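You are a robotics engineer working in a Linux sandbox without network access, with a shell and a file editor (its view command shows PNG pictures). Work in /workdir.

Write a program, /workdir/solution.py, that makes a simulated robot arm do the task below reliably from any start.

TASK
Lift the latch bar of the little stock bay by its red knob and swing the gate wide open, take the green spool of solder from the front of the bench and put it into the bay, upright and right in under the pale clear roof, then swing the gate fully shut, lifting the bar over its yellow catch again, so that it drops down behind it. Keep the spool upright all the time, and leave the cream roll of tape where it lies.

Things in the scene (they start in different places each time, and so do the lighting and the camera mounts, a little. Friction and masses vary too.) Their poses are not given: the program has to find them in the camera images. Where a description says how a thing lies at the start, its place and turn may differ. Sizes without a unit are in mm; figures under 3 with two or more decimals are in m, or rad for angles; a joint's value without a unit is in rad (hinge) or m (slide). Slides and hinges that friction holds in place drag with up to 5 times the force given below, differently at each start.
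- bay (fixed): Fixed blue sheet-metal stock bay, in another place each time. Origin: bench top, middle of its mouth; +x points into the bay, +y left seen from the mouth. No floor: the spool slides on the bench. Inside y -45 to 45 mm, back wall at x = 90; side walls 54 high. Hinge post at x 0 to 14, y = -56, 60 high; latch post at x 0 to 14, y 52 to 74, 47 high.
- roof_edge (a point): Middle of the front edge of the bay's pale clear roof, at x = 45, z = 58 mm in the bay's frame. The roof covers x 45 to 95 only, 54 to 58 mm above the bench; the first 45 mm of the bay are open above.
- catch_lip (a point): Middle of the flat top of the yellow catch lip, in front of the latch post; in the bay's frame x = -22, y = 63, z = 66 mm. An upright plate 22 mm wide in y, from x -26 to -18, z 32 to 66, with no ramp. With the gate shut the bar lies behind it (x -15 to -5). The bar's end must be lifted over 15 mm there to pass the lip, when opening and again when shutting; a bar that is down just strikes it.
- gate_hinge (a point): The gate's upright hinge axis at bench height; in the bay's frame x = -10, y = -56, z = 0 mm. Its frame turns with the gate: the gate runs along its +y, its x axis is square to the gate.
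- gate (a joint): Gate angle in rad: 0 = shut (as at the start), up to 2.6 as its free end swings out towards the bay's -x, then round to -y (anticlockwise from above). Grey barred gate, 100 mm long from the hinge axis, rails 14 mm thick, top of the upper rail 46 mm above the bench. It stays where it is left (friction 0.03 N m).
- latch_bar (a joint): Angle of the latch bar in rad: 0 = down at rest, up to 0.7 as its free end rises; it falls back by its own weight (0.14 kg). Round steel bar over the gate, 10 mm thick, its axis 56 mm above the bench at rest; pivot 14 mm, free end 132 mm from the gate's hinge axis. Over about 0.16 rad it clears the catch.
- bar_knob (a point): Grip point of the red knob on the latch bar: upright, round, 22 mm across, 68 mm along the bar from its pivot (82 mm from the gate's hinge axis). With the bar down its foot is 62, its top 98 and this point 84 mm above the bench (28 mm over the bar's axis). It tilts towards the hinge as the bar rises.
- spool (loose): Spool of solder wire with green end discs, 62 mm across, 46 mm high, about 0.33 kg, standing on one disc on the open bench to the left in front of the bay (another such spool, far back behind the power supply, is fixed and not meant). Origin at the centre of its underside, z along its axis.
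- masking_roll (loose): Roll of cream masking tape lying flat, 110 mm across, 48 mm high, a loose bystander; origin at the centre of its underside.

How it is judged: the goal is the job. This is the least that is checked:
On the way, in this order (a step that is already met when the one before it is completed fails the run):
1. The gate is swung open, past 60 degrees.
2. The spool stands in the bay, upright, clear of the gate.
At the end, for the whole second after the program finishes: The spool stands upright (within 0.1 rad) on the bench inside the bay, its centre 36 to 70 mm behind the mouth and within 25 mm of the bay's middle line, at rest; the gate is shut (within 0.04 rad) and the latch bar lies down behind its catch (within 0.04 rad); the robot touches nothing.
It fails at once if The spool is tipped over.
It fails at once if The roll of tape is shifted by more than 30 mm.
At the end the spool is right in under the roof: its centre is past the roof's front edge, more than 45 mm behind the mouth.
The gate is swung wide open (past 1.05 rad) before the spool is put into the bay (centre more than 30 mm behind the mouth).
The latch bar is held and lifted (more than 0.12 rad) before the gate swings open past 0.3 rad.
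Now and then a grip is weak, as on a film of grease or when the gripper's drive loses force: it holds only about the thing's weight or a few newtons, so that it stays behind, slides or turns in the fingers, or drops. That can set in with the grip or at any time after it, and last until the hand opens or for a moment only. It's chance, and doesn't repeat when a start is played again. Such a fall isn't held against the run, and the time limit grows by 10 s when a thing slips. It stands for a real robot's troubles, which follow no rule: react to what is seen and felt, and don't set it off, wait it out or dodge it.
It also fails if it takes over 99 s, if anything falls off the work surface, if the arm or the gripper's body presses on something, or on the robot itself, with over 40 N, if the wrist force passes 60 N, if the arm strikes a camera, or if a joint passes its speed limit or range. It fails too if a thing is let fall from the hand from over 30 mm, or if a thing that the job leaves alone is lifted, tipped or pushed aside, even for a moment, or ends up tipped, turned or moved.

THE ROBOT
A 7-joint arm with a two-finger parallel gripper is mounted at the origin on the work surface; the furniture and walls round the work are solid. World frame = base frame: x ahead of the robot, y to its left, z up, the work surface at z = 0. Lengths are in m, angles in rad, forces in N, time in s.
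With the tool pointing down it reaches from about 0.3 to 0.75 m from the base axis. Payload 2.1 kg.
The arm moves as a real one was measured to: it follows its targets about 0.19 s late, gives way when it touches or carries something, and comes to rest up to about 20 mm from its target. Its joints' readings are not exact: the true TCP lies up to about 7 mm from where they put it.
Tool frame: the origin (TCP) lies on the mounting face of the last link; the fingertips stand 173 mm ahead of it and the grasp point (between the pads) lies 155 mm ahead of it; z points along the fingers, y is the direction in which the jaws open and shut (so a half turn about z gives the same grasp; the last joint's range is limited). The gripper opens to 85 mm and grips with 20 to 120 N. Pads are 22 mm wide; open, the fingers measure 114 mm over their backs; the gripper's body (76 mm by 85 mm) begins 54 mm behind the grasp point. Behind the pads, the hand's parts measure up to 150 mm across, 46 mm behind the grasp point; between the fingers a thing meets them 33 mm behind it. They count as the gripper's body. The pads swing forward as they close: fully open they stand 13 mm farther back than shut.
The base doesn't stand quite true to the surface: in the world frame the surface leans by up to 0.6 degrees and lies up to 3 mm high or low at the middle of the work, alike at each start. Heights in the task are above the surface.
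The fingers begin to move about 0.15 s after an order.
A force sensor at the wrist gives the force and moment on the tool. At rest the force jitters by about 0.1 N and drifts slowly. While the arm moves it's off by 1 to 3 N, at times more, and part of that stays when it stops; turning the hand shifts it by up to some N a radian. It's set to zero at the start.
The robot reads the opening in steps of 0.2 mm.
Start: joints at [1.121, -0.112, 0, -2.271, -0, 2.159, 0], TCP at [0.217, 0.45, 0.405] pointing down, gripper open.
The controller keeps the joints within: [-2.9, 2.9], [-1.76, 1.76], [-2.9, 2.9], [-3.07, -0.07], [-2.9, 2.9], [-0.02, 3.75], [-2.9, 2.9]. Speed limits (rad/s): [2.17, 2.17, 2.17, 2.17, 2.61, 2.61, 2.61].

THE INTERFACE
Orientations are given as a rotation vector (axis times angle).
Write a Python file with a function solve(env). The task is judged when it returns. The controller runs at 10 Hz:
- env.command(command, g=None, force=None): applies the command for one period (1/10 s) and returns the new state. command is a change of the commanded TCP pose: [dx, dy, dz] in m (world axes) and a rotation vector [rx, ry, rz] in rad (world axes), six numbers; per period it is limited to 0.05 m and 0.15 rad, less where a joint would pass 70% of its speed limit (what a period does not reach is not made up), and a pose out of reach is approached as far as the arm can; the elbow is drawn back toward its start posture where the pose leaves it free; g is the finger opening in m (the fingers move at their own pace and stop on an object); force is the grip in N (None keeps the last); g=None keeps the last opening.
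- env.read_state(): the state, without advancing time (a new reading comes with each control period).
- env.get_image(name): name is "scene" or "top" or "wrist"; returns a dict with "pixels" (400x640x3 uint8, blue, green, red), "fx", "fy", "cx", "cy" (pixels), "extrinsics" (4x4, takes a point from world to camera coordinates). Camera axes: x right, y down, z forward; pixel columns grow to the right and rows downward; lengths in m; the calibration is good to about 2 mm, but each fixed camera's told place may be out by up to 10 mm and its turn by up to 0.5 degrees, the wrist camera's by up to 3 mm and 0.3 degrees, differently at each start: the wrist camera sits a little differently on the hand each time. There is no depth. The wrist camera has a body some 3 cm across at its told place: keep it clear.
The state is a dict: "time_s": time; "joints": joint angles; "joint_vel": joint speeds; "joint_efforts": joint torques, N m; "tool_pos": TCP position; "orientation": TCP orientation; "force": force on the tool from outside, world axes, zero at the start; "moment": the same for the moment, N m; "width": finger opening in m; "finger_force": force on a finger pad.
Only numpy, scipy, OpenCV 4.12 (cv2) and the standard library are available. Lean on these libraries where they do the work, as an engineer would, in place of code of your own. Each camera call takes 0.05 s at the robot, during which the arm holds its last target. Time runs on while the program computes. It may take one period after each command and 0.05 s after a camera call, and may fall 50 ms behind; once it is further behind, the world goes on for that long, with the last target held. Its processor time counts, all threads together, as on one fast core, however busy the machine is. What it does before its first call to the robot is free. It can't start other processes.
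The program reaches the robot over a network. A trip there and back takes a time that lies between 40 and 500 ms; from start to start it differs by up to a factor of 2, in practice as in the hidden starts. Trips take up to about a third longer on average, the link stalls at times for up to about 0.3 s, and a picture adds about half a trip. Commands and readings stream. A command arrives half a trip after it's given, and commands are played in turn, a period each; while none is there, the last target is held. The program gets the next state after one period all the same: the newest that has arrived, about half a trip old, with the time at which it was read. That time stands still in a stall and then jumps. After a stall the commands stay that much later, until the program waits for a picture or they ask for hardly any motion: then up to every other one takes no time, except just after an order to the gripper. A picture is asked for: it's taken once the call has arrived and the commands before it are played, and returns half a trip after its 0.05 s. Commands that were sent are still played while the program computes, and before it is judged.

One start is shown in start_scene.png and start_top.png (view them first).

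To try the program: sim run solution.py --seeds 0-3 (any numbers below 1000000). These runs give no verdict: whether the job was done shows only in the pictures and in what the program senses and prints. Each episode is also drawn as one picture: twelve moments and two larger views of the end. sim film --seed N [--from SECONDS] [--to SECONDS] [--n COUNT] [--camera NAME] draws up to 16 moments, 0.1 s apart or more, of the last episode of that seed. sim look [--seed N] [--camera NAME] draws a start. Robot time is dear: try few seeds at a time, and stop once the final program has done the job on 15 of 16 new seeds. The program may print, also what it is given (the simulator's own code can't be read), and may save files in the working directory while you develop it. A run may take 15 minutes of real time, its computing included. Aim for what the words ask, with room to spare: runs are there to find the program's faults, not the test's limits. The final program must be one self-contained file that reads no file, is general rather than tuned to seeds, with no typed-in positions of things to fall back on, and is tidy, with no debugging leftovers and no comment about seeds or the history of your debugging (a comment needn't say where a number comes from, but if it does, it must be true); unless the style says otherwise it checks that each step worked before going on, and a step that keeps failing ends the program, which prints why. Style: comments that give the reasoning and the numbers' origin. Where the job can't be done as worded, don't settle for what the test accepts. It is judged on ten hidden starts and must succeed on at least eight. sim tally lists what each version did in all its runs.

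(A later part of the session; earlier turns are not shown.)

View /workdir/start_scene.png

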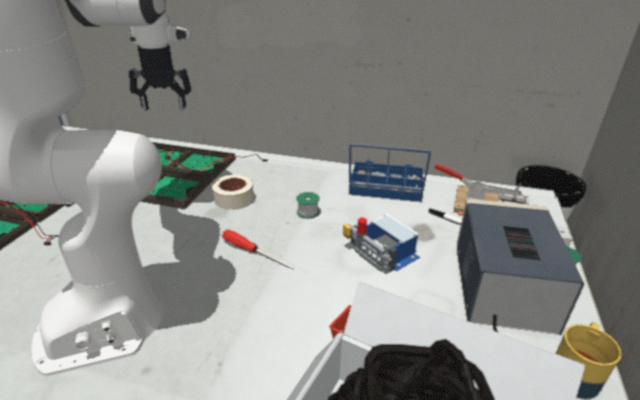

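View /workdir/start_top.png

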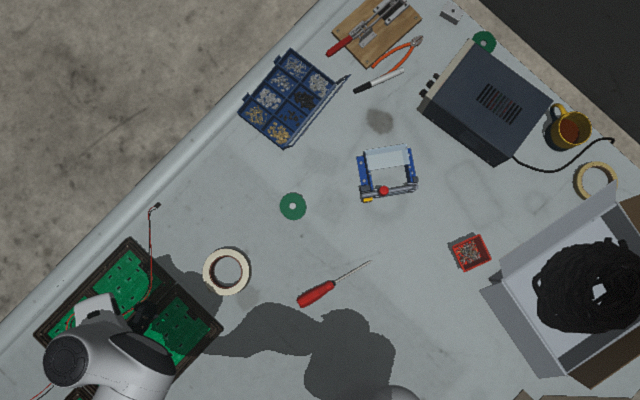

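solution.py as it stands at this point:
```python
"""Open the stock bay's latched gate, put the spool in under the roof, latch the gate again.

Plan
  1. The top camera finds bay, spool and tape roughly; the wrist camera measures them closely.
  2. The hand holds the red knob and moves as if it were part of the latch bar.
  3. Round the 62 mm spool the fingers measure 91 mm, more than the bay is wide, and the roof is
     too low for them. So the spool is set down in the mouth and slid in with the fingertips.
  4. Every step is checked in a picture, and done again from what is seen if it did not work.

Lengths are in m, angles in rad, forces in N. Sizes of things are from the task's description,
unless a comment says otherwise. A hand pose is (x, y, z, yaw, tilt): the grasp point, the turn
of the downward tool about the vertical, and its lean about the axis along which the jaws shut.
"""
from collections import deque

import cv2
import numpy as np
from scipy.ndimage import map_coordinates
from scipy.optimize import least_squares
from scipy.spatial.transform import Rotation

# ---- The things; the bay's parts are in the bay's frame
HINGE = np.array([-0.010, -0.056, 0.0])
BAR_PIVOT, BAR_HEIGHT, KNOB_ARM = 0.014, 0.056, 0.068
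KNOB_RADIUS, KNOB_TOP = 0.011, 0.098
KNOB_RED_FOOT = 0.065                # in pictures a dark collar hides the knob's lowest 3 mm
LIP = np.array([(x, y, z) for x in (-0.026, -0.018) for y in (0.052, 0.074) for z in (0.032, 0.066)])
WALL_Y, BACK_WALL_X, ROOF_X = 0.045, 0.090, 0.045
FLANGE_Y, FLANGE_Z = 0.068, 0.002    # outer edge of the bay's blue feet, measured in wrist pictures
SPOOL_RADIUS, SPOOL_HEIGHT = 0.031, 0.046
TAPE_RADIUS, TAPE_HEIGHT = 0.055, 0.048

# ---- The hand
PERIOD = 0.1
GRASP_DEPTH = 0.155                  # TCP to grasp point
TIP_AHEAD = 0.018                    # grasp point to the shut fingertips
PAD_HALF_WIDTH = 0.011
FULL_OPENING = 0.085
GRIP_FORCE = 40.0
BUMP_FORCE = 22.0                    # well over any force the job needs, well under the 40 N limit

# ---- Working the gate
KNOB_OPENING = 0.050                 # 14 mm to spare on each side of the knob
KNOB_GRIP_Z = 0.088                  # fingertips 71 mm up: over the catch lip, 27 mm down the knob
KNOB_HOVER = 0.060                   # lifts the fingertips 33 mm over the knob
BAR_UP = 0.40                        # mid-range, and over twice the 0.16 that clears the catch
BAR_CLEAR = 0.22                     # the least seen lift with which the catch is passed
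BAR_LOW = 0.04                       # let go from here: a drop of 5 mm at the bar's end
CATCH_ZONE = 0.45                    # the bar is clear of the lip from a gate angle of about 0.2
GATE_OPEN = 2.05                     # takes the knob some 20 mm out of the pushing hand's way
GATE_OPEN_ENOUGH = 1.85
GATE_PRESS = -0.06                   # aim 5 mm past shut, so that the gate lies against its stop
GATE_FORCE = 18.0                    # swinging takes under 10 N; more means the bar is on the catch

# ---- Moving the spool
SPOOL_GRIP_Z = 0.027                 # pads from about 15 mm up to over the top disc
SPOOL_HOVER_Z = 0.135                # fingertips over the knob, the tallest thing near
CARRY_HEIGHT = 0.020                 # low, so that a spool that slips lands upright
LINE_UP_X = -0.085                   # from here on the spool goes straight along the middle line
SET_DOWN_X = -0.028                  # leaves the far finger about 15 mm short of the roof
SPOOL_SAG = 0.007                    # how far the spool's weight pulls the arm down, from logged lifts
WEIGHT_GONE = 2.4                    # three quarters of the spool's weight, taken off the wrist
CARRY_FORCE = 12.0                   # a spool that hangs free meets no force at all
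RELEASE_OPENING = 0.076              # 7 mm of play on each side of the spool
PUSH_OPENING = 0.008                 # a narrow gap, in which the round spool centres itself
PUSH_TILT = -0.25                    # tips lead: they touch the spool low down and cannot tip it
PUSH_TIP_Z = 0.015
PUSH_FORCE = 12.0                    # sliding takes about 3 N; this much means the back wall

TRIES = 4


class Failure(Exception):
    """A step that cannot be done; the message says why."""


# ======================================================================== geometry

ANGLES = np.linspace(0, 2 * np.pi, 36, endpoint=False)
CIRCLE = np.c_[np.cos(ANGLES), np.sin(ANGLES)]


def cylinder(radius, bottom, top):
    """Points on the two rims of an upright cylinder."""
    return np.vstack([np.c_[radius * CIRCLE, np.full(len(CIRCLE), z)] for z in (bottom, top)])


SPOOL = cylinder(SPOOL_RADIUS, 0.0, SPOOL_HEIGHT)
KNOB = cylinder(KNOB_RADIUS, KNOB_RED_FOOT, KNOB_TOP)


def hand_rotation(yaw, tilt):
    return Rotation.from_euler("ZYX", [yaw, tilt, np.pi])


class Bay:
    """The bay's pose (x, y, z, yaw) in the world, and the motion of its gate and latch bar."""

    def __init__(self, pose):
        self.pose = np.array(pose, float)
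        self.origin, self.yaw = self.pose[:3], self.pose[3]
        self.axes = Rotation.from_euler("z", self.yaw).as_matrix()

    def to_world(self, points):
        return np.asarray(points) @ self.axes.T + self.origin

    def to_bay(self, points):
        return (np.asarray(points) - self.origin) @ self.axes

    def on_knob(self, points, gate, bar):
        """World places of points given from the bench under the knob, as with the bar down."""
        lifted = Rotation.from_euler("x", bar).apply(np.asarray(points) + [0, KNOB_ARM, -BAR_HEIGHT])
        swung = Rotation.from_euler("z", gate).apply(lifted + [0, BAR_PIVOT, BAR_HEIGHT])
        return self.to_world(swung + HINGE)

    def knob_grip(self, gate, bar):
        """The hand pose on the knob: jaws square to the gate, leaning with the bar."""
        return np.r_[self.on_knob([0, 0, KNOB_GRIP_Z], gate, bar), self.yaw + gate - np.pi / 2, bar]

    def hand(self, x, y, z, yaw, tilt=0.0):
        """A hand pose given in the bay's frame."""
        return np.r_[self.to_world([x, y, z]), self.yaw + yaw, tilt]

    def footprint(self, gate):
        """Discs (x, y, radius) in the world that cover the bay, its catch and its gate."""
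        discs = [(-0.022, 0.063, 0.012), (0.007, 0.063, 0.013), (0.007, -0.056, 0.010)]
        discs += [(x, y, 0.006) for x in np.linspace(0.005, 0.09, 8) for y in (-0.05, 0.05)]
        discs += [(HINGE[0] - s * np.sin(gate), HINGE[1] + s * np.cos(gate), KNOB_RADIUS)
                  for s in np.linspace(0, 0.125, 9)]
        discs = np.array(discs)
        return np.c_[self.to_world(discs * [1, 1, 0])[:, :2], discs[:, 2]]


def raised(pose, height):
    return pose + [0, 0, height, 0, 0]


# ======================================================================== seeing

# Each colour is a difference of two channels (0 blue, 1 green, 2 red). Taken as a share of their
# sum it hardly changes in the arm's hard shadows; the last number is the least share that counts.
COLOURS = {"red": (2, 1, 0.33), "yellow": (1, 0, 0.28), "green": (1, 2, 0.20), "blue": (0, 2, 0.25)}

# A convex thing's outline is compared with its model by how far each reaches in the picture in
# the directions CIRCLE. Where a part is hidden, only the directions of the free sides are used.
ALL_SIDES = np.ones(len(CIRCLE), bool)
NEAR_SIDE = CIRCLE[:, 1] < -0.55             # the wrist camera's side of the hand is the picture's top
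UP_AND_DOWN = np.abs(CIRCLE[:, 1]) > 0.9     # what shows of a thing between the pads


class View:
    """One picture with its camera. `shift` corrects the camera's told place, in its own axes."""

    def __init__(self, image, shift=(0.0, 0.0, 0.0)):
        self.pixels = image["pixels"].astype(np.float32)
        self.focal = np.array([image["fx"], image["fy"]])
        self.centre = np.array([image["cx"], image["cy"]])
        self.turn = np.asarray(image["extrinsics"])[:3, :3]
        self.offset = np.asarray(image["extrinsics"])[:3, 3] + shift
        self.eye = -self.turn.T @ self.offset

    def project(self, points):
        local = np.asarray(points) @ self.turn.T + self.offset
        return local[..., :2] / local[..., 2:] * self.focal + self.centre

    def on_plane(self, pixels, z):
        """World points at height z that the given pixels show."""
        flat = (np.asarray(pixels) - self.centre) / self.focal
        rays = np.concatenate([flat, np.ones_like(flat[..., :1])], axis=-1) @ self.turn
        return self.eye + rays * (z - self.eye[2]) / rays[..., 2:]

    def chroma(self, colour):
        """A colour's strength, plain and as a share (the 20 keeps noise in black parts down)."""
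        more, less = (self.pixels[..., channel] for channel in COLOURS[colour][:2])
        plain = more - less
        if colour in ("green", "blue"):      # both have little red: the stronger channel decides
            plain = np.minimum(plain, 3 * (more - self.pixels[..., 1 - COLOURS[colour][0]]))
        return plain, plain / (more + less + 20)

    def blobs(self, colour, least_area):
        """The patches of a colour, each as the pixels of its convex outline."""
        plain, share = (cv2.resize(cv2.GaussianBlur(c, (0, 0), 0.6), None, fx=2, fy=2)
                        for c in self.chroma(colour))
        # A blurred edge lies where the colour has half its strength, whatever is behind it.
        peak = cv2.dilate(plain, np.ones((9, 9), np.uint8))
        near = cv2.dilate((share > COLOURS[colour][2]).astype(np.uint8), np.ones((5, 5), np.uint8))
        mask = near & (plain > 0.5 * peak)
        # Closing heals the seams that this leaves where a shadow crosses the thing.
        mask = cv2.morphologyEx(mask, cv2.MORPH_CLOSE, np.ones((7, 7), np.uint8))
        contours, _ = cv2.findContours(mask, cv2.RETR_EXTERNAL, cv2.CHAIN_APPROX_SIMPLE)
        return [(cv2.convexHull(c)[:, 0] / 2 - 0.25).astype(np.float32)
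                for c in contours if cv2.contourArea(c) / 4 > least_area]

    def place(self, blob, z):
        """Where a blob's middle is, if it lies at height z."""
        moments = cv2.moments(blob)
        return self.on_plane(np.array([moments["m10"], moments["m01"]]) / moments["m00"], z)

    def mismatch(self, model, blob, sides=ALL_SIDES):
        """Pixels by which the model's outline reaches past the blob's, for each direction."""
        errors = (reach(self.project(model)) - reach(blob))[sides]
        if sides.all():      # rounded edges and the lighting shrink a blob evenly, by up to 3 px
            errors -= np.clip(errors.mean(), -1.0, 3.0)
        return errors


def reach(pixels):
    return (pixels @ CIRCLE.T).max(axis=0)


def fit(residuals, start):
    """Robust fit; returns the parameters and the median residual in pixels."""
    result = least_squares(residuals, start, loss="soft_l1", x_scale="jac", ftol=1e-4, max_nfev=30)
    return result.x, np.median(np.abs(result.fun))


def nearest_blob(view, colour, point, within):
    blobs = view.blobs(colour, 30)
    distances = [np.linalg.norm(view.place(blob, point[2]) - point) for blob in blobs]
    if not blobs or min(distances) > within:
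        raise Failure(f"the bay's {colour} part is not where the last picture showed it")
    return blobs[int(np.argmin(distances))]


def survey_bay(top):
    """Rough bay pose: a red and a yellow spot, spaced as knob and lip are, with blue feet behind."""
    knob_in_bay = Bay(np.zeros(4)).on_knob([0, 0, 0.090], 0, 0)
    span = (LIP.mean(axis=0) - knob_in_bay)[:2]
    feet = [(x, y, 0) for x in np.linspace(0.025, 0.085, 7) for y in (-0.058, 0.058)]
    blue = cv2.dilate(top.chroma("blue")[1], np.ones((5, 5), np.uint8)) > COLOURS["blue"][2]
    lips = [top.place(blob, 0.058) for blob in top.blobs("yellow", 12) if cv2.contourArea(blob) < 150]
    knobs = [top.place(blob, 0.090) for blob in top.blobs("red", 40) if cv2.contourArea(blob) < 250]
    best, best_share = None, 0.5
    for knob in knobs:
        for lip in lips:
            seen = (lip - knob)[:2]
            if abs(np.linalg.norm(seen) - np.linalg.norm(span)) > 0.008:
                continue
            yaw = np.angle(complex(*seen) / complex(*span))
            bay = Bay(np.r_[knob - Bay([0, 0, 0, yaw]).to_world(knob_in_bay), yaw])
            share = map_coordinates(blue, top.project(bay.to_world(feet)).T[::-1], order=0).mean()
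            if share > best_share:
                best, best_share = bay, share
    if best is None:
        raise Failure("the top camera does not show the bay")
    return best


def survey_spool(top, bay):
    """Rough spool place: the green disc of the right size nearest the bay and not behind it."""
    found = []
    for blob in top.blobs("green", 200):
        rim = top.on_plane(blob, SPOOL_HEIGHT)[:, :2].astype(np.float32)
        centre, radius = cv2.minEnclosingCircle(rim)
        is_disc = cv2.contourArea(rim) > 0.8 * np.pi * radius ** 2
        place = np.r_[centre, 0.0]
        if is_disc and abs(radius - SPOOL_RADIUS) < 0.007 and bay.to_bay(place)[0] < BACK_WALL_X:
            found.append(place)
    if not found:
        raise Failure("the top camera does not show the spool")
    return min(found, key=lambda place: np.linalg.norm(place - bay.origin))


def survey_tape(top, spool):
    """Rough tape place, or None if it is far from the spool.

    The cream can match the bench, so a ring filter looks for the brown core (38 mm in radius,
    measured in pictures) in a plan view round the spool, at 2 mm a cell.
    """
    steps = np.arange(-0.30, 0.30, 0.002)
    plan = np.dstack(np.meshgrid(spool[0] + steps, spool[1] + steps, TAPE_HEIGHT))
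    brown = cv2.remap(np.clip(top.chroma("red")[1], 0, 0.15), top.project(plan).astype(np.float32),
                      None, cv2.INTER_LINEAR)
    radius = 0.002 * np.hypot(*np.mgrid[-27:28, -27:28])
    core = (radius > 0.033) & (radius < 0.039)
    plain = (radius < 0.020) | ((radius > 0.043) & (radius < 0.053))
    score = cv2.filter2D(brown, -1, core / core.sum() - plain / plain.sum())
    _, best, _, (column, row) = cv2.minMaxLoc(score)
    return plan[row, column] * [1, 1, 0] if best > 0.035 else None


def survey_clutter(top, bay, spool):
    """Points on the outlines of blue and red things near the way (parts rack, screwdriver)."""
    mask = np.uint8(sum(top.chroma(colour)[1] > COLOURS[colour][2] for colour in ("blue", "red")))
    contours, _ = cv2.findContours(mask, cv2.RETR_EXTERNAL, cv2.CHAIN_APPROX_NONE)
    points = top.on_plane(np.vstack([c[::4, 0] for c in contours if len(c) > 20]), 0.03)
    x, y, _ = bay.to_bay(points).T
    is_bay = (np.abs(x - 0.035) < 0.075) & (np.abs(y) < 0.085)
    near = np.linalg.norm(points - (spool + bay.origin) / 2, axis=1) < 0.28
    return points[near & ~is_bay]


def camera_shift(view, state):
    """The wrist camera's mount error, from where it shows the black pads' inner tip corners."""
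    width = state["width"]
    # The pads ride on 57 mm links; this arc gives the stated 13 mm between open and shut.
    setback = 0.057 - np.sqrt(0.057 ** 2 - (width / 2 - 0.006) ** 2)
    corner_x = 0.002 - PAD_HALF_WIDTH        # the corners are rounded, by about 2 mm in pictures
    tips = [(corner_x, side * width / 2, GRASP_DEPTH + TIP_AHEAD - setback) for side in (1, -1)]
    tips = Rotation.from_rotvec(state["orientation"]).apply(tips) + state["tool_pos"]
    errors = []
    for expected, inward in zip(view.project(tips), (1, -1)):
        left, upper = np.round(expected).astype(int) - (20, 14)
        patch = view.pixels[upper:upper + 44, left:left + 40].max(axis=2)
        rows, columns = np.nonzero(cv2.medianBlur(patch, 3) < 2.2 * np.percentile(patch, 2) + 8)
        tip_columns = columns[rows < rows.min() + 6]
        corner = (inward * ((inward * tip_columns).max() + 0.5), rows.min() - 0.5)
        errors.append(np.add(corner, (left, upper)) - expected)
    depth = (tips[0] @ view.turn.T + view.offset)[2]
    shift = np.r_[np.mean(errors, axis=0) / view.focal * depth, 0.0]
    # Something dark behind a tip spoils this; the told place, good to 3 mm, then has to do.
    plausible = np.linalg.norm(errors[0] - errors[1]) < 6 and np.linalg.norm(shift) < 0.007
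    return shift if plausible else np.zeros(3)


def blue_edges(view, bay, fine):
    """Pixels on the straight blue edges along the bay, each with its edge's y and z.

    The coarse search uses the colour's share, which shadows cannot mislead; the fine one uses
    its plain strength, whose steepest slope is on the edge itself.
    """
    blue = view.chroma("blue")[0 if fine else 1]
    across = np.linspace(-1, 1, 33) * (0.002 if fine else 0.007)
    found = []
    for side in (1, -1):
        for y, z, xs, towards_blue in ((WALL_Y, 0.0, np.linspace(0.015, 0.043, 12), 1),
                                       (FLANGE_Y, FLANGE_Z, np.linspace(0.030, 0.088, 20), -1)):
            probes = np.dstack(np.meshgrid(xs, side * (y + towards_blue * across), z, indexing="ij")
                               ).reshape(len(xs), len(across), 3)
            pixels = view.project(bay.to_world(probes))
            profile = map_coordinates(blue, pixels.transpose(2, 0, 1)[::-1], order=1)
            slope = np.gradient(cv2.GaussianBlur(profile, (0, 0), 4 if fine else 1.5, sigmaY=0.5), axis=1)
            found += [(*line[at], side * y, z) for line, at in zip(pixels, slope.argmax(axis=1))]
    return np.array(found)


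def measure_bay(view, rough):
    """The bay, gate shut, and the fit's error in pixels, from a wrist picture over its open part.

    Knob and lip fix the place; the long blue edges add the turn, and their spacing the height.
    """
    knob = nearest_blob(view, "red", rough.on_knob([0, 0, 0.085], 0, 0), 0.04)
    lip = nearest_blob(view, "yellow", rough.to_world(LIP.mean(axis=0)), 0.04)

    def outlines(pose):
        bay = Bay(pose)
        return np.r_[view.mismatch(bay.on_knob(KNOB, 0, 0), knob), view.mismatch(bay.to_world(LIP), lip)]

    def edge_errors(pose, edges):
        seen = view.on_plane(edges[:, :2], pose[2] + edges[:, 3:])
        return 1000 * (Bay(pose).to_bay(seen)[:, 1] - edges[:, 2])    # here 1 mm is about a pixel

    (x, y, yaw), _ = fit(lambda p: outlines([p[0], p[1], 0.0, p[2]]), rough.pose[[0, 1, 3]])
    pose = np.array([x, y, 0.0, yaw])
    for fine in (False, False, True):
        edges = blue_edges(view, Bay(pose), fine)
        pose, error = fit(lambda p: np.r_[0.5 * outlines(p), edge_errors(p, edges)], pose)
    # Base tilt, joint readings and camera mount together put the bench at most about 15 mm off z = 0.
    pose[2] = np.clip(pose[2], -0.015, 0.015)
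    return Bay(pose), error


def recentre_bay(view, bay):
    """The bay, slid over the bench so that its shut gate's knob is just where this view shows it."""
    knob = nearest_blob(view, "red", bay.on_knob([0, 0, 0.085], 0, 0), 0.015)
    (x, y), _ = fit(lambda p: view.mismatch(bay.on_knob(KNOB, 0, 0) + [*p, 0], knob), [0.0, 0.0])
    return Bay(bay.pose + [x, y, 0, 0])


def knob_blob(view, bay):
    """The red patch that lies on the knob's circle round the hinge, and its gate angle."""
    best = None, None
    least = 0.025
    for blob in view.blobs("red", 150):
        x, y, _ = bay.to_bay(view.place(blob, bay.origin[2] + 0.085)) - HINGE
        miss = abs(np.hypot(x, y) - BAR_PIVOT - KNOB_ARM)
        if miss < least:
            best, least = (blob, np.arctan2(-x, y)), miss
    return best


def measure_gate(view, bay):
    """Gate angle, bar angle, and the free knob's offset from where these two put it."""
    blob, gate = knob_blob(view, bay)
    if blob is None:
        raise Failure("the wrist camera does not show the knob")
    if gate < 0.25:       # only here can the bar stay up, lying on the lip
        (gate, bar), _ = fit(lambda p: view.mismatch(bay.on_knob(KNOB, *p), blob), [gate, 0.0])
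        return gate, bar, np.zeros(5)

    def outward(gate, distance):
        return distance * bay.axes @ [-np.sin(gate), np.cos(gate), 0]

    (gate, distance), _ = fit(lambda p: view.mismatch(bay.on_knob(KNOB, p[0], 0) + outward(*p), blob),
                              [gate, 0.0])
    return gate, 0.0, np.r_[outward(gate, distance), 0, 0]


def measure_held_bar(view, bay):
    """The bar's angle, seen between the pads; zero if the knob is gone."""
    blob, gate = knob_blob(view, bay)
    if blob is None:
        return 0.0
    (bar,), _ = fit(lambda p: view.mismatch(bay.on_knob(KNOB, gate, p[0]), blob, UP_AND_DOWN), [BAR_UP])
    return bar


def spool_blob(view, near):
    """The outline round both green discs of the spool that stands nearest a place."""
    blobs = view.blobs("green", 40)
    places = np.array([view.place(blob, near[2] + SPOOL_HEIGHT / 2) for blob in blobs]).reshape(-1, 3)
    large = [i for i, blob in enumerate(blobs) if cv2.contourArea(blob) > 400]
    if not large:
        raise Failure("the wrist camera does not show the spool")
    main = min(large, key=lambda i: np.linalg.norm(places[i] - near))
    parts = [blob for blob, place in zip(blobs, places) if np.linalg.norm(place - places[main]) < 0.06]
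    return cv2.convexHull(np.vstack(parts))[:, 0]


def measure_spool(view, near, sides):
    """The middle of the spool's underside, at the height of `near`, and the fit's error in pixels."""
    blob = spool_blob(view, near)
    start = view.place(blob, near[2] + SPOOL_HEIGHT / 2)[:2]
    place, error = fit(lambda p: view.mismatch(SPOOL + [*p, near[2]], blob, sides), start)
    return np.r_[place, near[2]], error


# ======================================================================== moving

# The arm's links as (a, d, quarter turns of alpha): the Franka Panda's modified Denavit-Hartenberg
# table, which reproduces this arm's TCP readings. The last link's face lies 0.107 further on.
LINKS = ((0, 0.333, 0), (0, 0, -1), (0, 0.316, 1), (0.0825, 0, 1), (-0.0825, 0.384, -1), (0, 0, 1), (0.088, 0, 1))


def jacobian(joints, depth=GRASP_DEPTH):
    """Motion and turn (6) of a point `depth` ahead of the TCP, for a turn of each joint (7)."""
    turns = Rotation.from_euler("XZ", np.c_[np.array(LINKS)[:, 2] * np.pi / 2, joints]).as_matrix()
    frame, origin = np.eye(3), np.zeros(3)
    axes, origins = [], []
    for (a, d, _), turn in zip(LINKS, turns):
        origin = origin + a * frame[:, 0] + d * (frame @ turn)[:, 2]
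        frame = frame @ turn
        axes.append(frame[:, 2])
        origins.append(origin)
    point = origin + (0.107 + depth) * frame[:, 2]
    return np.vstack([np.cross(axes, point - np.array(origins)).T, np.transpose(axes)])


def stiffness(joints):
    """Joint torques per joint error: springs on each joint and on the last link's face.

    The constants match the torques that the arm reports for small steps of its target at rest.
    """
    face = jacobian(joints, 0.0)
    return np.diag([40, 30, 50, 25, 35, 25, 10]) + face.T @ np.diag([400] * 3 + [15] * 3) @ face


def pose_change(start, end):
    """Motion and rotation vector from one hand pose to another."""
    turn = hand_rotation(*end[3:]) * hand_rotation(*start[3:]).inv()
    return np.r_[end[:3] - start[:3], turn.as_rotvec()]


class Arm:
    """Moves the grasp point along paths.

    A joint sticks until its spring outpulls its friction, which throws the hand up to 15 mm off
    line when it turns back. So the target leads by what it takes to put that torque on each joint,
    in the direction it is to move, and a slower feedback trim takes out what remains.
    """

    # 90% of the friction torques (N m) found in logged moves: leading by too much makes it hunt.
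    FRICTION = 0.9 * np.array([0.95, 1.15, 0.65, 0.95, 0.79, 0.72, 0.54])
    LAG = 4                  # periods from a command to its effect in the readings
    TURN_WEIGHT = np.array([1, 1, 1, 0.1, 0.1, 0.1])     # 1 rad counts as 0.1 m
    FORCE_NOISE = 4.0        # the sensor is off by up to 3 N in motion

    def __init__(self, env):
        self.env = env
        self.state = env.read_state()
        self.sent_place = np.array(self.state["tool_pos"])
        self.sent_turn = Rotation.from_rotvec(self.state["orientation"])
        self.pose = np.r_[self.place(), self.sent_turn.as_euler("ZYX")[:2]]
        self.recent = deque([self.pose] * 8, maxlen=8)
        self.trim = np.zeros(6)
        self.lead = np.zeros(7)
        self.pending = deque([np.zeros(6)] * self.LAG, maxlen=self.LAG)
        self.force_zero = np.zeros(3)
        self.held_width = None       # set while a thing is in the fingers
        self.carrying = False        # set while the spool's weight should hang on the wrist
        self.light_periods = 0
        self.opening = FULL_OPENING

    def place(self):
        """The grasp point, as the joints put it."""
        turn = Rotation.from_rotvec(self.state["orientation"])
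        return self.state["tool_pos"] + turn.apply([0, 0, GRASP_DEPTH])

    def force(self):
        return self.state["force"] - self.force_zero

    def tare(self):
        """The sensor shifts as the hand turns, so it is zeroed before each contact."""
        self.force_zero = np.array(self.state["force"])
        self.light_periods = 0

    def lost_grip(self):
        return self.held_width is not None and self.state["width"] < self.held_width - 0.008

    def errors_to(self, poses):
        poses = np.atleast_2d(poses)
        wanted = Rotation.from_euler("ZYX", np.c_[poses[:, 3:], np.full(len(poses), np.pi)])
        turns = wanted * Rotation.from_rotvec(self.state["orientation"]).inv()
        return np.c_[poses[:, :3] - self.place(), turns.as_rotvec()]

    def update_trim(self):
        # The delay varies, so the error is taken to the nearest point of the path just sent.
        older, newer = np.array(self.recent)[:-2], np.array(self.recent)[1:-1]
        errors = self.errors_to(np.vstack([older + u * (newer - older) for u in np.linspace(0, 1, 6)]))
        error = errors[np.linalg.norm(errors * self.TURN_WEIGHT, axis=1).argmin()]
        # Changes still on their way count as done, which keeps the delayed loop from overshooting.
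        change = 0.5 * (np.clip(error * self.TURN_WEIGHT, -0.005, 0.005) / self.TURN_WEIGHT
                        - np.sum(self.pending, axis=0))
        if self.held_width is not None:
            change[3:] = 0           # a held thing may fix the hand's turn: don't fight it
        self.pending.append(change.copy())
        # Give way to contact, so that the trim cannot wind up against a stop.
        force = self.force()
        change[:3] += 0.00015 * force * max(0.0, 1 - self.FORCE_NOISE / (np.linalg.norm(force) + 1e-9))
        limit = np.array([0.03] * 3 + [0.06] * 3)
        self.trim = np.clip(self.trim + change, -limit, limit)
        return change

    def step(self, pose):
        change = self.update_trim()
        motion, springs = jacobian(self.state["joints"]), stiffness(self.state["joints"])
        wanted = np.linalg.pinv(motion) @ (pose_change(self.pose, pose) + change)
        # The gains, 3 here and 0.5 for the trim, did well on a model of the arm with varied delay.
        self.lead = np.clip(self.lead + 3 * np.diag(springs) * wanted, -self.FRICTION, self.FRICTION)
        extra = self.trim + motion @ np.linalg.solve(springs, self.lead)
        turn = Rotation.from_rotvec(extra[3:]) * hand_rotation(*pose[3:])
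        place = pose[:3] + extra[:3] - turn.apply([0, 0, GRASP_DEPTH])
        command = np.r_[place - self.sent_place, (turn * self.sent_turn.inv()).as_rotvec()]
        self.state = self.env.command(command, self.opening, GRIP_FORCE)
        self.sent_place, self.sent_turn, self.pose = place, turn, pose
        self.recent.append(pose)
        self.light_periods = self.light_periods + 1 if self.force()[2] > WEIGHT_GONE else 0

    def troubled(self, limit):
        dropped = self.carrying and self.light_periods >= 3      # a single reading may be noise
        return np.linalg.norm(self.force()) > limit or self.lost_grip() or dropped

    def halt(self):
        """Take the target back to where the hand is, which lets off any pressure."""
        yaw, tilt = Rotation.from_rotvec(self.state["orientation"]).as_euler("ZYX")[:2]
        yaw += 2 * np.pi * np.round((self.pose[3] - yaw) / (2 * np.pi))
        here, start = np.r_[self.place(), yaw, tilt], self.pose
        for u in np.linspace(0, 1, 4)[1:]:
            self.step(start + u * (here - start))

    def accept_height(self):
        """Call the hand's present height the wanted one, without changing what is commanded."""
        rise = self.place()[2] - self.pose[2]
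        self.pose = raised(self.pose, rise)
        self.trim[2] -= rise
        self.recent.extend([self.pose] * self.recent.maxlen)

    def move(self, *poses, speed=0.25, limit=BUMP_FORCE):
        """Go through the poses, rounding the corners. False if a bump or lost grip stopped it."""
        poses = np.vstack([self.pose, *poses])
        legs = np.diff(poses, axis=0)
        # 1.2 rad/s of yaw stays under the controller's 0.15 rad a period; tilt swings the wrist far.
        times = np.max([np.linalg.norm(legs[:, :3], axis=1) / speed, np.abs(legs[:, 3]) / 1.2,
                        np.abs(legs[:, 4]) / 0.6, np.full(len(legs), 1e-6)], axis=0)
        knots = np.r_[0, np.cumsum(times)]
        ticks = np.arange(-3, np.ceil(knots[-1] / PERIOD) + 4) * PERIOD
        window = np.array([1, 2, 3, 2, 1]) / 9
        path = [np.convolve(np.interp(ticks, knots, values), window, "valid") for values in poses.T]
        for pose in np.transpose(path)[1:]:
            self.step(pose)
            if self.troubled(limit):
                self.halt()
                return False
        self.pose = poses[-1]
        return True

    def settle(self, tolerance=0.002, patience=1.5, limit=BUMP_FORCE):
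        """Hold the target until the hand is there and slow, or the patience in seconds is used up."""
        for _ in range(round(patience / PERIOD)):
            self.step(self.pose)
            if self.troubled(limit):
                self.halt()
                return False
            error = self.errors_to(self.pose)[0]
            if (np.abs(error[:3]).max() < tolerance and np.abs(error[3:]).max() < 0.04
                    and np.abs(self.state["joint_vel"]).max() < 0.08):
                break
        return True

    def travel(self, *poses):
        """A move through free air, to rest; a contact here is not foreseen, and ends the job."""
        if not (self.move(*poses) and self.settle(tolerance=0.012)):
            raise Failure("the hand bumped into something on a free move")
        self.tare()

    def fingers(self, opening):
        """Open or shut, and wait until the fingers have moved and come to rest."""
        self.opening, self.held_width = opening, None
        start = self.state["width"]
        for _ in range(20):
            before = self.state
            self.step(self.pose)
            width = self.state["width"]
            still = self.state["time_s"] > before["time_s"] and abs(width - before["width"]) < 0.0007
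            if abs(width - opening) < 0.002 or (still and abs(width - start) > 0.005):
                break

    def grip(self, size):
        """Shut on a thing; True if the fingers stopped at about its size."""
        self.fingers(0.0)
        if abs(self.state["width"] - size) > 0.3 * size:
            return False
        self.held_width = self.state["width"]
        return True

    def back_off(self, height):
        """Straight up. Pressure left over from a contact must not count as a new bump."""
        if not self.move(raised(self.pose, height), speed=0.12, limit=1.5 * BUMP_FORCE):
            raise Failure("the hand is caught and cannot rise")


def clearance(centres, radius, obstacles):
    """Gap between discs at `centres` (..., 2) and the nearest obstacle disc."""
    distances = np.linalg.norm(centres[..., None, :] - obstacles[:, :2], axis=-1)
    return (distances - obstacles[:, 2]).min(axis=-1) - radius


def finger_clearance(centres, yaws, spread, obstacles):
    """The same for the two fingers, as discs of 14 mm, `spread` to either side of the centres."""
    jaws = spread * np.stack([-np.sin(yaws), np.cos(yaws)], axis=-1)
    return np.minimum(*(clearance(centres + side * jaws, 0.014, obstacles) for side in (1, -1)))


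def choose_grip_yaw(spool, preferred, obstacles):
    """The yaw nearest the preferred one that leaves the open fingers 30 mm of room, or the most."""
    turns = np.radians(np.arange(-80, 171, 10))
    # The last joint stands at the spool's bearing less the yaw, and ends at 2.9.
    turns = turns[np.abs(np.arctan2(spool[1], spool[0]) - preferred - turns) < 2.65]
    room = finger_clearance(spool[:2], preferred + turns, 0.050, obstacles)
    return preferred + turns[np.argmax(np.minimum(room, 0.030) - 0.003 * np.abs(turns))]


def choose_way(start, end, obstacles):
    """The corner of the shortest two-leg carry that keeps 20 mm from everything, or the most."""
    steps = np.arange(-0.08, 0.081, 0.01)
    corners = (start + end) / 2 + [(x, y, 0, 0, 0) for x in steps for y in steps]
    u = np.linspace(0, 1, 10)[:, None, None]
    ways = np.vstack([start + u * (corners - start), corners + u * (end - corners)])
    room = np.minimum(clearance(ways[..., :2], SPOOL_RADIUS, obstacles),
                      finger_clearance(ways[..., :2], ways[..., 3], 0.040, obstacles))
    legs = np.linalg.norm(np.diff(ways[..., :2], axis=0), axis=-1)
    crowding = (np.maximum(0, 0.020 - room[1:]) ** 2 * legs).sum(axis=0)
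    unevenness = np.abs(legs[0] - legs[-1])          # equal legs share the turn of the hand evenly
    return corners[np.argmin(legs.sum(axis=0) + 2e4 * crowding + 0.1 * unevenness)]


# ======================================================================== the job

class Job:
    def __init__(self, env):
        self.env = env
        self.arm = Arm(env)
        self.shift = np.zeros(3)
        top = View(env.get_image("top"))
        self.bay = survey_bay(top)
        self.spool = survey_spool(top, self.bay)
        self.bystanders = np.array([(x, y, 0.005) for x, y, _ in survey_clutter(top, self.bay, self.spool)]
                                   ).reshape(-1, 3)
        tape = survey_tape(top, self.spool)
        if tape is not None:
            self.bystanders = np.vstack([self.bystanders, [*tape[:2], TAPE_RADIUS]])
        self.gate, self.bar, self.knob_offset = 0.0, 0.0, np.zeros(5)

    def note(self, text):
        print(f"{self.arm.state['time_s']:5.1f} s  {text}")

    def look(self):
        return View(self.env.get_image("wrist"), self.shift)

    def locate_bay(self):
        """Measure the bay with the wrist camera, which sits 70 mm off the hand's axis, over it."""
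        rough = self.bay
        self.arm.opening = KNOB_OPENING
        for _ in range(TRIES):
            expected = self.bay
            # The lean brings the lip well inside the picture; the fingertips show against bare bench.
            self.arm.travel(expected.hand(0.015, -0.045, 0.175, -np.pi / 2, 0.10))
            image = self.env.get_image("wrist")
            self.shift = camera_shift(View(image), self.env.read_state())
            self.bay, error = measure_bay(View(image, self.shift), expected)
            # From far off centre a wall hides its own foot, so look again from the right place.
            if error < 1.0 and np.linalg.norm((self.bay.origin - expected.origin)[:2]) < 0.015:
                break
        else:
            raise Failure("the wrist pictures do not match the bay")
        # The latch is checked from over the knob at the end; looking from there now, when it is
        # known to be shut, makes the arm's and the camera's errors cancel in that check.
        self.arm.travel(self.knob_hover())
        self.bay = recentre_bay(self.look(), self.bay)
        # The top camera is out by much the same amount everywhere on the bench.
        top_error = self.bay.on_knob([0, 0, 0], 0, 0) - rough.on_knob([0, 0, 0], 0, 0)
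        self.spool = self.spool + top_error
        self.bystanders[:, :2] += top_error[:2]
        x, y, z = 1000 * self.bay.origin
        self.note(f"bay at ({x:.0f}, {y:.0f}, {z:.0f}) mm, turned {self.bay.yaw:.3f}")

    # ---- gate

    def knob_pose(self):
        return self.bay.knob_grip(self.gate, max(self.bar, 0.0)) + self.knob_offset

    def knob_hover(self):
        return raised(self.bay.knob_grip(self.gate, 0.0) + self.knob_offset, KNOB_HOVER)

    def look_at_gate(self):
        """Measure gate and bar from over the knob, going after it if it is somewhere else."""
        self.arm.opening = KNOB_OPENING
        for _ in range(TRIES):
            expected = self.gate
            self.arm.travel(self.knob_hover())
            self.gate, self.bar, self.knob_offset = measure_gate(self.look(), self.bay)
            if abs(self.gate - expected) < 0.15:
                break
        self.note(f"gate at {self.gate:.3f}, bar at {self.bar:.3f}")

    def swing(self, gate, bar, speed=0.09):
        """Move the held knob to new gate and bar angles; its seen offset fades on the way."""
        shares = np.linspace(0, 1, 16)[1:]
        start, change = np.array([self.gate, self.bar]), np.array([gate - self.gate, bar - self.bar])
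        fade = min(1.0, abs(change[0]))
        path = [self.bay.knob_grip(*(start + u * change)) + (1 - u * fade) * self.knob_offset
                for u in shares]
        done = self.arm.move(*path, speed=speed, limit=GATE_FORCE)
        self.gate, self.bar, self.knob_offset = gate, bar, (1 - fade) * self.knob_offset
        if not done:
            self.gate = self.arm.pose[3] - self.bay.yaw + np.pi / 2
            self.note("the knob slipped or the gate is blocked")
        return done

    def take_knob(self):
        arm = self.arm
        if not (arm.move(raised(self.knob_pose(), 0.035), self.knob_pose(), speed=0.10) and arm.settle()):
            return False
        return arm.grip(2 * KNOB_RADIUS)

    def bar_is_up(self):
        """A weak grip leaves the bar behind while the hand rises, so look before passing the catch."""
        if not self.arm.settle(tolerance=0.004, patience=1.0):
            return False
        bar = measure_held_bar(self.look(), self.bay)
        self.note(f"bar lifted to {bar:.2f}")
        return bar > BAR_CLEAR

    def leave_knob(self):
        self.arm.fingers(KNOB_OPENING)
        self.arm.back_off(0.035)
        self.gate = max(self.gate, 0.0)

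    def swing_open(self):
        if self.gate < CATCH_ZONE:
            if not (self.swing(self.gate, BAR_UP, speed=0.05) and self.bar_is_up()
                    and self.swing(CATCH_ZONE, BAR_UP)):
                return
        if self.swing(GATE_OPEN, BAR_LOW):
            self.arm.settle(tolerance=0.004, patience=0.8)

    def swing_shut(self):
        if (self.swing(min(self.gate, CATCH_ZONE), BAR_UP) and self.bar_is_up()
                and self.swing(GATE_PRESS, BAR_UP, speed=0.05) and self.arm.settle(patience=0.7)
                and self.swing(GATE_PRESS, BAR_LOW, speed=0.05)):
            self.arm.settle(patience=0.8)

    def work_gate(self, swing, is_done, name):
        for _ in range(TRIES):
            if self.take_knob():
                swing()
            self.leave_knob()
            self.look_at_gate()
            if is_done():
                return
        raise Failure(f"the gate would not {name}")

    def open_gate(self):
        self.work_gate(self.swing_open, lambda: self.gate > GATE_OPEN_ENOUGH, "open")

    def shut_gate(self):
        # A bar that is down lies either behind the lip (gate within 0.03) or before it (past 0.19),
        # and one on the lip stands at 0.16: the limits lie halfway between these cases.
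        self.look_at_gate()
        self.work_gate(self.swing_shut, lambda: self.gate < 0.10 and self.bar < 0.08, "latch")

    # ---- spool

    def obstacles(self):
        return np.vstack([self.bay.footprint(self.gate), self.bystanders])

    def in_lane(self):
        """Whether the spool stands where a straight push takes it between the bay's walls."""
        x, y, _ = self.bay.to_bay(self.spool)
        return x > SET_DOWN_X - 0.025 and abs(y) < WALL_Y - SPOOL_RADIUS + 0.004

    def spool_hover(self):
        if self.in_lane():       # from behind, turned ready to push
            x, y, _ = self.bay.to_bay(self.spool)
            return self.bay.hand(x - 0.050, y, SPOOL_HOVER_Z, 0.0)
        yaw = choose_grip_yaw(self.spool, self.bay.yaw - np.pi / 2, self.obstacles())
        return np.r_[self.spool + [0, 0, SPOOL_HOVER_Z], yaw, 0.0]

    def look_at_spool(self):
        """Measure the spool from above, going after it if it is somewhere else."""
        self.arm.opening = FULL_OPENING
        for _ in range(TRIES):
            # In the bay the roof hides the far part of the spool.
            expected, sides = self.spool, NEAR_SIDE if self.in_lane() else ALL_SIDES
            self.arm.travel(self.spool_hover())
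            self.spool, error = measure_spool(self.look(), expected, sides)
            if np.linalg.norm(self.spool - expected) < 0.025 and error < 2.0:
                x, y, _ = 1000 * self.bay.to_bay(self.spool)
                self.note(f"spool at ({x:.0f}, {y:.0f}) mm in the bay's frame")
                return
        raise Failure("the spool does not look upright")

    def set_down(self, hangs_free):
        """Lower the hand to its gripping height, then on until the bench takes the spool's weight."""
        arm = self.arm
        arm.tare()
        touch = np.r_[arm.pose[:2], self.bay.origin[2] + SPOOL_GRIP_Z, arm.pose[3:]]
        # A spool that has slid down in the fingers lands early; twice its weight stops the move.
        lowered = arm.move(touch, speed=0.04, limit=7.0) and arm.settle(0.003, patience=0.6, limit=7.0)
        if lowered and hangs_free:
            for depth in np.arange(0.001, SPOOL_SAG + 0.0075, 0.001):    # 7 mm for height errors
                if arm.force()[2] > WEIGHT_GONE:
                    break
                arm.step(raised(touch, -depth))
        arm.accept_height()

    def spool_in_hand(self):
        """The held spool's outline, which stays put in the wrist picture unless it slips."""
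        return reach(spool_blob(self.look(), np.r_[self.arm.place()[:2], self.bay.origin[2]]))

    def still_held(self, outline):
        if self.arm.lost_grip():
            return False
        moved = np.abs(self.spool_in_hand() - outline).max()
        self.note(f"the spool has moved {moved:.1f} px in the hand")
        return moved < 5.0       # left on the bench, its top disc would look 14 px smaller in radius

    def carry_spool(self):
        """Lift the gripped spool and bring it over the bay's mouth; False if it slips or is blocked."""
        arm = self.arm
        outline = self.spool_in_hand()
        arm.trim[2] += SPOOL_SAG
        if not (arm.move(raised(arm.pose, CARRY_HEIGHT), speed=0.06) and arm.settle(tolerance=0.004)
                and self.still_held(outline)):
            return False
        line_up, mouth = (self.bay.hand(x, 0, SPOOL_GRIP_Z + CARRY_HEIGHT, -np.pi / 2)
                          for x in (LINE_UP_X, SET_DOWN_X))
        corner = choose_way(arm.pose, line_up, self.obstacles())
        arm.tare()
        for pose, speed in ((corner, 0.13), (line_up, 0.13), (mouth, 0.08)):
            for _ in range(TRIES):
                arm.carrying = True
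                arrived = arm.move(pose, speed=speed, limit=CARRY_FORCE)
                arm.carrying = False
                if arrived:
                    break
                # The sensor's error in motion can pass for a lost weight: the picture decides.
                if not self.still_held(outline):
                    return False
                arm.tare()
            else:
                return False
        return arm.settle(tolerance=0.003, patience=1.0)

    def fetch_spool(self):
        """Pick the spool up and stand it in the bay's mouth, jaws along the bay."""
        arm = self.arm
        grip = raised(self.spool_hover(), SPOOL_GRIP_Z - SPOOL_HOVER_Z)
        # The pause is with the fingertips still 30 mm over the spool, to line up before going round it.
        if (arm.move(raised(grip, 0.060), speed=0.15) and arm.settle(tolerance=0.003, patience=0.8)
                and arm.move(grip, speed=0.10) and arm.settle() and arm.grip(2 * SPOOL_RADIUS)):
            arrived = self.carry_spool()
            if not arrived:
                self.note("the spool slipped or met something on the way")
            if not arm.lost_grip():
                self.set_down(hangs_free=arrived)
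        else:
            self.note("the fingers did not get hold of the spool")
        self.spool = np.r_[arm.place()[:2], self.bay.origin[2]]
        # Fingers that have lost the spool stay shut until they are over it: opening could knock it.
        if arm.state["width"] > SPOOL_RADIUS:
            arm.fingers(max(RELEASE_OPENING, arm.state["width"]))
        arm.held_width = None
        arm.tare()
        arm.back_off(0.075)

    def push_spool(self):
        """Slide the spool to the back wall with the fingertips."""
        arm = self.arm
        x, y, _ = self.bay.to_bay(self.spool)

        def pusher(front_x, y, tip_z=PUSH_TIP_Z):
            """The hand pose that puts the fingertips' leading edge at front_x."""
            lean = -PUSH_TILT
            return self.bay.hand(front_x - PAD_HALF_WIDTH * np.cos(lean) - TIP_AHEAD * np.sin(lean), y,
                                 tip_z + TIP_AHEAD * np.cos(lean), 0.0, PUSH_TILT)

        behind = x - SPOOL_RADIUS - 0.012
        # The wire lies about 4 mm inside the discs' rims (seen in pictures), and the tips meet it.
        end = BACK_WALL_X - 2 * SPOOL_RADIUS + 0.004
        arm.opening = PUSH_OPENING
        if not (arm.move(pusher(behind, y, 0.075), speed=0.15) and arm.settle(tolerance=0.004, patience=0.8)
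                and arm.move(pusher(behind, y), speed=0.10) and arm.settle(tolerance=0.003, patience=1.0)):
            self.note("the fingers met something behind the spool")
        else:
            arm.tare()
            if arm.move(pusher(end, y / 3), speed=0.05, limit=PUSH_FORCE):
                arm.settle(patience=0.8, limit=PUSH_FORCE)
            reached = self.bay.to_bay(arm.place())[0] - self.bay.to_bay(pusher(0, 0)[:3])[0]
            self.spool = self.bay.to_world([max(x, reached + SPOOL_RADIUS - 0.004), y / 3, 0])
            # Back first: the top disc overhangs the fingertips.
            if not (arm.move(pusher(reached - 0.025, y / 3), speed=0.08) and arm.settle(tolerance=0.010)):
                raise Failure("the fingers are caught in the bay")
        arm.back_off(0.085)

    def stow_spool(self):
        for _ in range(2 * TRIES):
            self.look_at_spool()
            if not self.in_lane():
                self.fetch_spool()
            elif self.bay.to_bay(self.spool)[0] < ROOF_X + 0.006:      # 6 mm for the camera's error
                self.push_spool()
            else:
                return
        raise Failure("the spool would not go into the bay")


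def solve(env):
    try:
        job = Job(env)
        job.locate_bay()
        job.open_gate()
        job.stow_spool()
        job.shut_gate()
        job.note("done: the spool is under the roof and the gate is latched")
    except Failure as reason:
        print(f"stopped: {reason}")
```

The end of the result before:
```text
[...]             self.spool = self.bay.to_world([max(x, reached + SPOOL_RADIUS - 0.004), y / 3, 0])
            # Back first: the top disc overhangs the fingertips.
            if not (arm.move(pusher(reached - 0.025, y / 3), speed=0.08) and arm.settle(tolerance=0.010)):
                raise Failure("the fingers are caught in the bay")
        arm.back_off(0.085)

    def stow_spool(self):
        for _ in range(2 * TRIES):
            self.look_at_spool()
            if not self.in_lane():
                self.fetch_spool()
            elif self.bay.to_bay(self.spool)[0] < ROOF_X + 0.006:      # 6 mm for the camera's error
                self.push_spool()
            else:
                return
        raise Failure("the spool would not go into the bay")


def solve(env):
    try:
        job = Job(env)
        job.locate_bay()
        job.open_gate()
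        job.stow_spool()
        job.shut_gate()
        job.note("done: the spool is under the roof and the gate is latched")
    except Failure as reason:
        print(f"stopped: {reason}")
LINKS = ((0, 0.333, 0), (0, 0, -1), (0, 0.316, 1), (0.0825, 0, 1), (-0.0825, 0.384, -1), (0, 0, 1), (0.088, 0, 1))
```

```bash
cd /workdir; python3 - <<'E'
s=open('solution.py').read()
def rep(a,b):
    global s
    assert s.count(a)==1,(s.count(a),a); s=s.replace(a,b)
rep('''        return x > SET_DOWN_X - 0.025 and abs(y) < WALL_Y - SPOOL_RADIUS + 0.004
''','''        # Before the mouth it may overlap a wall by 4 mm: the wall's end then guides its round side.
        play = WALL_Y if x > 0 else WALL_Y - SPOOL_RADIUS + 0.004
        return x > SET_DOWN_X - 0.025 and abs(y) < play
''')
rep("# sliding takes about 3 N; this much means the back wall","# sliding takes 3 N at most; this much means the back wall")
rep("they touch the spool low down and cannot tip it","they touch the spool low down, so as not to tip it")
rep("PUSH_TIP_Z = 0.015\n","PUSH_TIP_Z = 0.015                   # over the lower disc, with room for errors in the height\n")
rep("GATE_OPEN_ENOUGH = 1.85\n","GATE_OPEN_ENOUGH = 1.85              # any less and the knob is in that way\n")
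rep("GRIP_FORCE = 40.0\n","GRIP_FORCE = 40.0                    # twelve times the spool's weight\n")
rep("fingertips still 30 mm over","fingertips still 35 mm over")
rep("# the corners are rounded, by about 2 mm in pictures","# the corners are rounded, and show about 2 mm short")
rep("A blurred edge lies where the colour has half its strength, whatever is behind it.","A blurred edge lies about where the colour has half its strength, in light or shadow.")
rep("did well on a model of the arm with varied delay","were chosen on a model of the arm with varied delay")
rep("(0.0825, 0, 1), (-0.0825, 0.384, -1),","(0.0825, 0, 1),\n         (-0.0825, 0.384, -1),")
rep('''        self.bystanders = np.array([(x, y, 0.005) for x, y, _ in survey_clutter(top, self.bay, self.spool)]
                                   ).reshape(-1, 3)
''','''        self.bystanders = survey_clutter(top, self.bay, self.spool)
''')
rep('''"""Points on the outlines of blue and red things near the way (parts rack, screwdriver)."""''','''"""Discs (x, y, radius) along the outlines of blue and red things near the way (rack, screwdriver)."""''')
rep("    return points[near & ~is_bay]\n","    return np.c_[points[:, :2], np.full(len(points), 0.005)][near & ~is_bay]\n")
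rep('''def reach(pixels):
''','''def reach(pixels):
    """How far an outline reaches in each of the directions CIRCLE."""
''')
open('solution.py','w').write(s)
E
sed -n 296,400p solution.py; sim run solution.py --seeds 100-103
```

```text
    width = state["width"]
    # The pads ride on 57 mm links; this arc gives the stated 13 mm between open and shut.
    setback = 0.057 - np.sqrt(0.057 ** 2 - (width / 2 - 0.006) ** 2)
    corner_x = 0.002 - PAD_HALF_WIDTH        # the corners are rounded, and show about 2 mm short
    tips = [(corner_x, side * width / 2, GRASP_DEPTH + TIP_AHEAD - setback) for side in (1, -1)]
    tips = Rotation.from_rotvec(state["orientation"]).apply(tips) + state["tool_pos"]
    errors = []
    for expected, inward in zip(view.project(tips), (1, -1)):
        left, upper = np.round(expected).astype(int) - (20, 14)
        patch = view.pixels[upper:upper + 44, left:left + 40].max(axis=2)
        rows, columns = np.nonzero(cv2.medianBlur(patch, 3) < 2.2 * np.percentile(patch, 2) + 8)
        tip_columns = columns[rows < rows.min() + 6]
        corner = (inward * ((inward * tip_columns).max() + 0.5), rows.min() - 0.5)
        errors.append(np.add(corner, (left, upper)) - expected)
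    depth = (tips[0] @ view.turn.T + view.offset)[2]
    shift = np.r_[np.mean(errors, axis=0) / view.focal * depth, 0.0]
    # Something dark behind a tip spoils this; the told place, good to 3 mm, then has to do.
    plausible = np.linalg.norm(errors[0] - errors[1]) < 6 and np.linalg.norm(shift) < 0.007
    return shift if plausible else np.zeros(3)


def blue_edges(view, bay, fine):
    """Pixels on the straight blue edges along the bay, each with its edge's y and z.

    The coarse search uses the colour's share, which shadows cannot mislead; the fine one uses
    its plain strength, whose steepest slope is on the edge itself.
    """
    blue = view.chroma("blue")[0 if fine else 1]
    across = np.linspace(-1, 1, 33) * (0.002 if fine else 0.007)
    found = []
    for side in (1, -1):
        for y, z, xs, towards_blue in ((WALL_Y, 0.0, np.linspace(0.015, 0.043, 12), 1),
                                       (FLANGE_Y, FLANGE_Z, np.linspace(0.030, 0.088, 20), -1)):
            probes = np.dstack(np.meshgrid(xs, side * (y + towards_blue * across), z, indexing="ij")
                               ).reshape(len(xs), len(across), 3)
            pixels = view.project(bay.to_world(probes))
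            profile = map_coordinates(blue, pixels.transpose(2, 0, 1)[::-1], order=1)
            slope = np.gradient(cv2.GaussianBlur(profile, (0, 0), 4 if fine else 1.5, sigmaY=0.5), axis=1)
            found += [(*line[at], side * y, z) for line, at in zip(pixels, slope.argmax(axis=1))]
    return np.array(found)


def measure_bay(view, rough):
    """The bay, gate shut, and the fit's error in pixels, from a wrist picture over its open part.

    Knob and lip fix the place; the long blue edges add the turn, and their spacing the height.
    """
    knob = nearest_blob(view, "red", rough.on_knob([0, 0, 0.085], 0, 0), 0.04)
    lip = nearest_blob(view, "yellow", rough.to_world(LIP.mean(axis=0)), 0.04)

    def outlines(pose):
        bay = Bay(pose)
        return np.r_[view.mismatch(bay.on_knob(KNOB, 0, 0), knob), view.mismatch(bay.to_world(LIP), lip)]

    def edge_errors(pose, edges):
        seen = view.on_plane(edges[:, :2], pose[2] + edges[:, 3:])
        return 1000 * (Bay(pose).to_bay(seen)[:, 1] - edges[:, 2])    # here 1 mm is about a pixel

    (x, y, yaw), _ = fit(lambda p: outlines([p[0], p[1], 0.0, p[2]]), rough.pose[[0, 1, 3]])
    pose = np.array([x, y, 0.0, yaw])
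    for fine in (False, False, True):
        edges = blue_edges(view, Bay(pose), fine)
        pose, error = fit(lambda p: np.r_[0.5 * outlines(p), edge_errors(p, edges)], pose)
    # Base tilt, joint readings and camera mount together put the bench at most about 15 mm off z = 0.
    pose[2] = np.clip(pose[2], -0.015, 0.015)
    return Bay(pose), error


def recentre_bay(view, bay):
    """The bay, slid over the bench so that its shut gate's knob is just where this view shows it."""
    knob = nearest_blob(view, "red", bay.on_knob([0, 0, 0.085], 0, 0), 0.015)
    (x, y), _ = fit(lambda p: view.mismatch(bay.on_knob(KNOB, 0, 0) + [*p, 0], knob), [0.0, 0.0])
    return Bay(bay.pose + [x, y, 0, 0])


def knob_blob(view, bay):
    """The red patch that lies on the knob's circle round the hinge, and its gate angle."""
    best = None, None
    least = 0.025
    for blob in view.blobs("red", 150):
        x, y, _ = bay.to_bay(view.place(blob, bay.origin[2] + 0.085)) - HINGE
        miss = abs(np.hypot(x, y) - BAR_PIVOT - KNOB_ARM)
        if miss < least:
            best, least = (blob, np.arctan2(-x, y)), miss
    return best


def measure_gate(view, bay):
    """Gate angle, bar angle, and the free knob's offset from where these two put it."""
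    blob, gate = knob_blob(view, bay)
    if blob is None:
        raise Failure("the wrist camera does not show the knob")
    if gate < 0.25:       # only here can the bar stay up, lying on the lip
        (gate, bar), _ = fit(lambda p: view.mismatch(bay.on_knob(KNOB, *p), blob), [gate, 0.0])
        return gate, bar, np.zeros(5)

    def outward(gate, distance):
        return distance * bay.axes @ [-np.sin(gate), np.cos(gate), 0]

    (gate, distance), _ = fit(lambda p: view.mismatch(bay.on_knob(KNOB, p[0], 0) + outward(*p), blob),
                              [gate, 0.0])
    return gate, 0.0, np.r_[outward(gate, distance), 0, 0]


def measure_held_bar(view, bay):
seed 100: ran (56.21 s, 0.07 s of it while the program computed)
  peaks (forces smoothed over 0.04 s; joint_speed as a share of its limit): {'wrist_N': 10.96, 'joint_speed': 0.69}
  printed:
      6.0 s  bay at (564, -73, -1) mm, turned -0.140
      9.5 s  bar lifted to 0.35
     14.4 s  gate at 2.035, bar at 0.000
     17.8 s  spool at (-121, 348) mm in the bay's frame
     22.0 s  the spool has moved 0.6 px in the hand
     33.0 s  spool at (-15, 9) mm in the bay's frame
     43.3 s  spool at (66, -6) mm in the bay's frame
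     45.0 s  gate at 2.040, bar at 0.000
     49.2 s  bar lifted to 0.34
     54.5 s  gate at -0.000, bar at -0.006
     54.5 s  done: the spool is under the roof and the gate is latched
seed 101: ran (53.32 s, 0.05 s of it while the program computed)
  peaks (forces smoothed over 0.04 s; joint_speed as a share of its limit): {'wrist_N': 10.19, 'joint_speed': 0.65}
  printed:
      5.7 s  bay at (531, -45, -1) mm, turned 0.037
      9.1 s  bar lifted to 0.37
     14.1 s  gate at 2.042, bar at 0.000
     17.7 s  spool at (-62, 214) mm in the bay's frame
     22.7 s  the spool has moved 0.5 px in the hand
     31.6 s  spool at (-23, 0) mm in the bay's frame
     40.6 s  spool at (64, -5) mm in the bay's frame
     42.2 s  gate at 2.040, bar at 0.000
     46.7 s  bar lifted to 0.36
     51.8 s  gate at -0.001, bar at 0.002
     51.8 s  done: the spool is under the roof and the gate is latched
seed 102: ran (54.01 s, 0.07 s of it while the program computed)
  peaks (forces smoothed over 0.04 s; joint_speed as a share of its limit): {'wrist_N': 12.92, 'joint_speed': 0.6}
  printed:
      6.8 s  bay at (617, -16, -2) mm, turned -0.053
     10.5 s  bar lifted to 0.38
     15.9 s  gate at 2.059, bar at 0.000
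     18.7 s  spool at (-94, 111) mm in the bay's frame
     23.3 s  the spool has moved 0.4 px in the hand
     31.1 s  spool at (-23, 4) mm in the bay's frame
     40.1 s  spool at (63, 5) mm in the bay's frame
     42.0 s  gate at 2.058, bar at 0.000
     46.6 s  bar lifted to 0.36
     52.2 s  gate at -0.003, bar at 0.003
     52.2 s  done: the spool is under the roof and the gate is latched
seed 103: ran (6.21 s)
  peaks (forces smoothed over 0.04 s; joint_speed as a share of its limit): {'wrist_N': 2.26, 'joint_speed': 0.22}
  printed:
    stopped: the bay's red part is not where the last picture showed it
seed 100 drawn, picture: /workdir/pics/film_14_100.png
seed 101 drawn, picture: /workdir/pics/film_14_101.png
seed 102 drawn, picture: /workdir/pics/film_14_102.png
seed 103 drawn, picture: /workdir/pics/film_14_103.png
4 run
```

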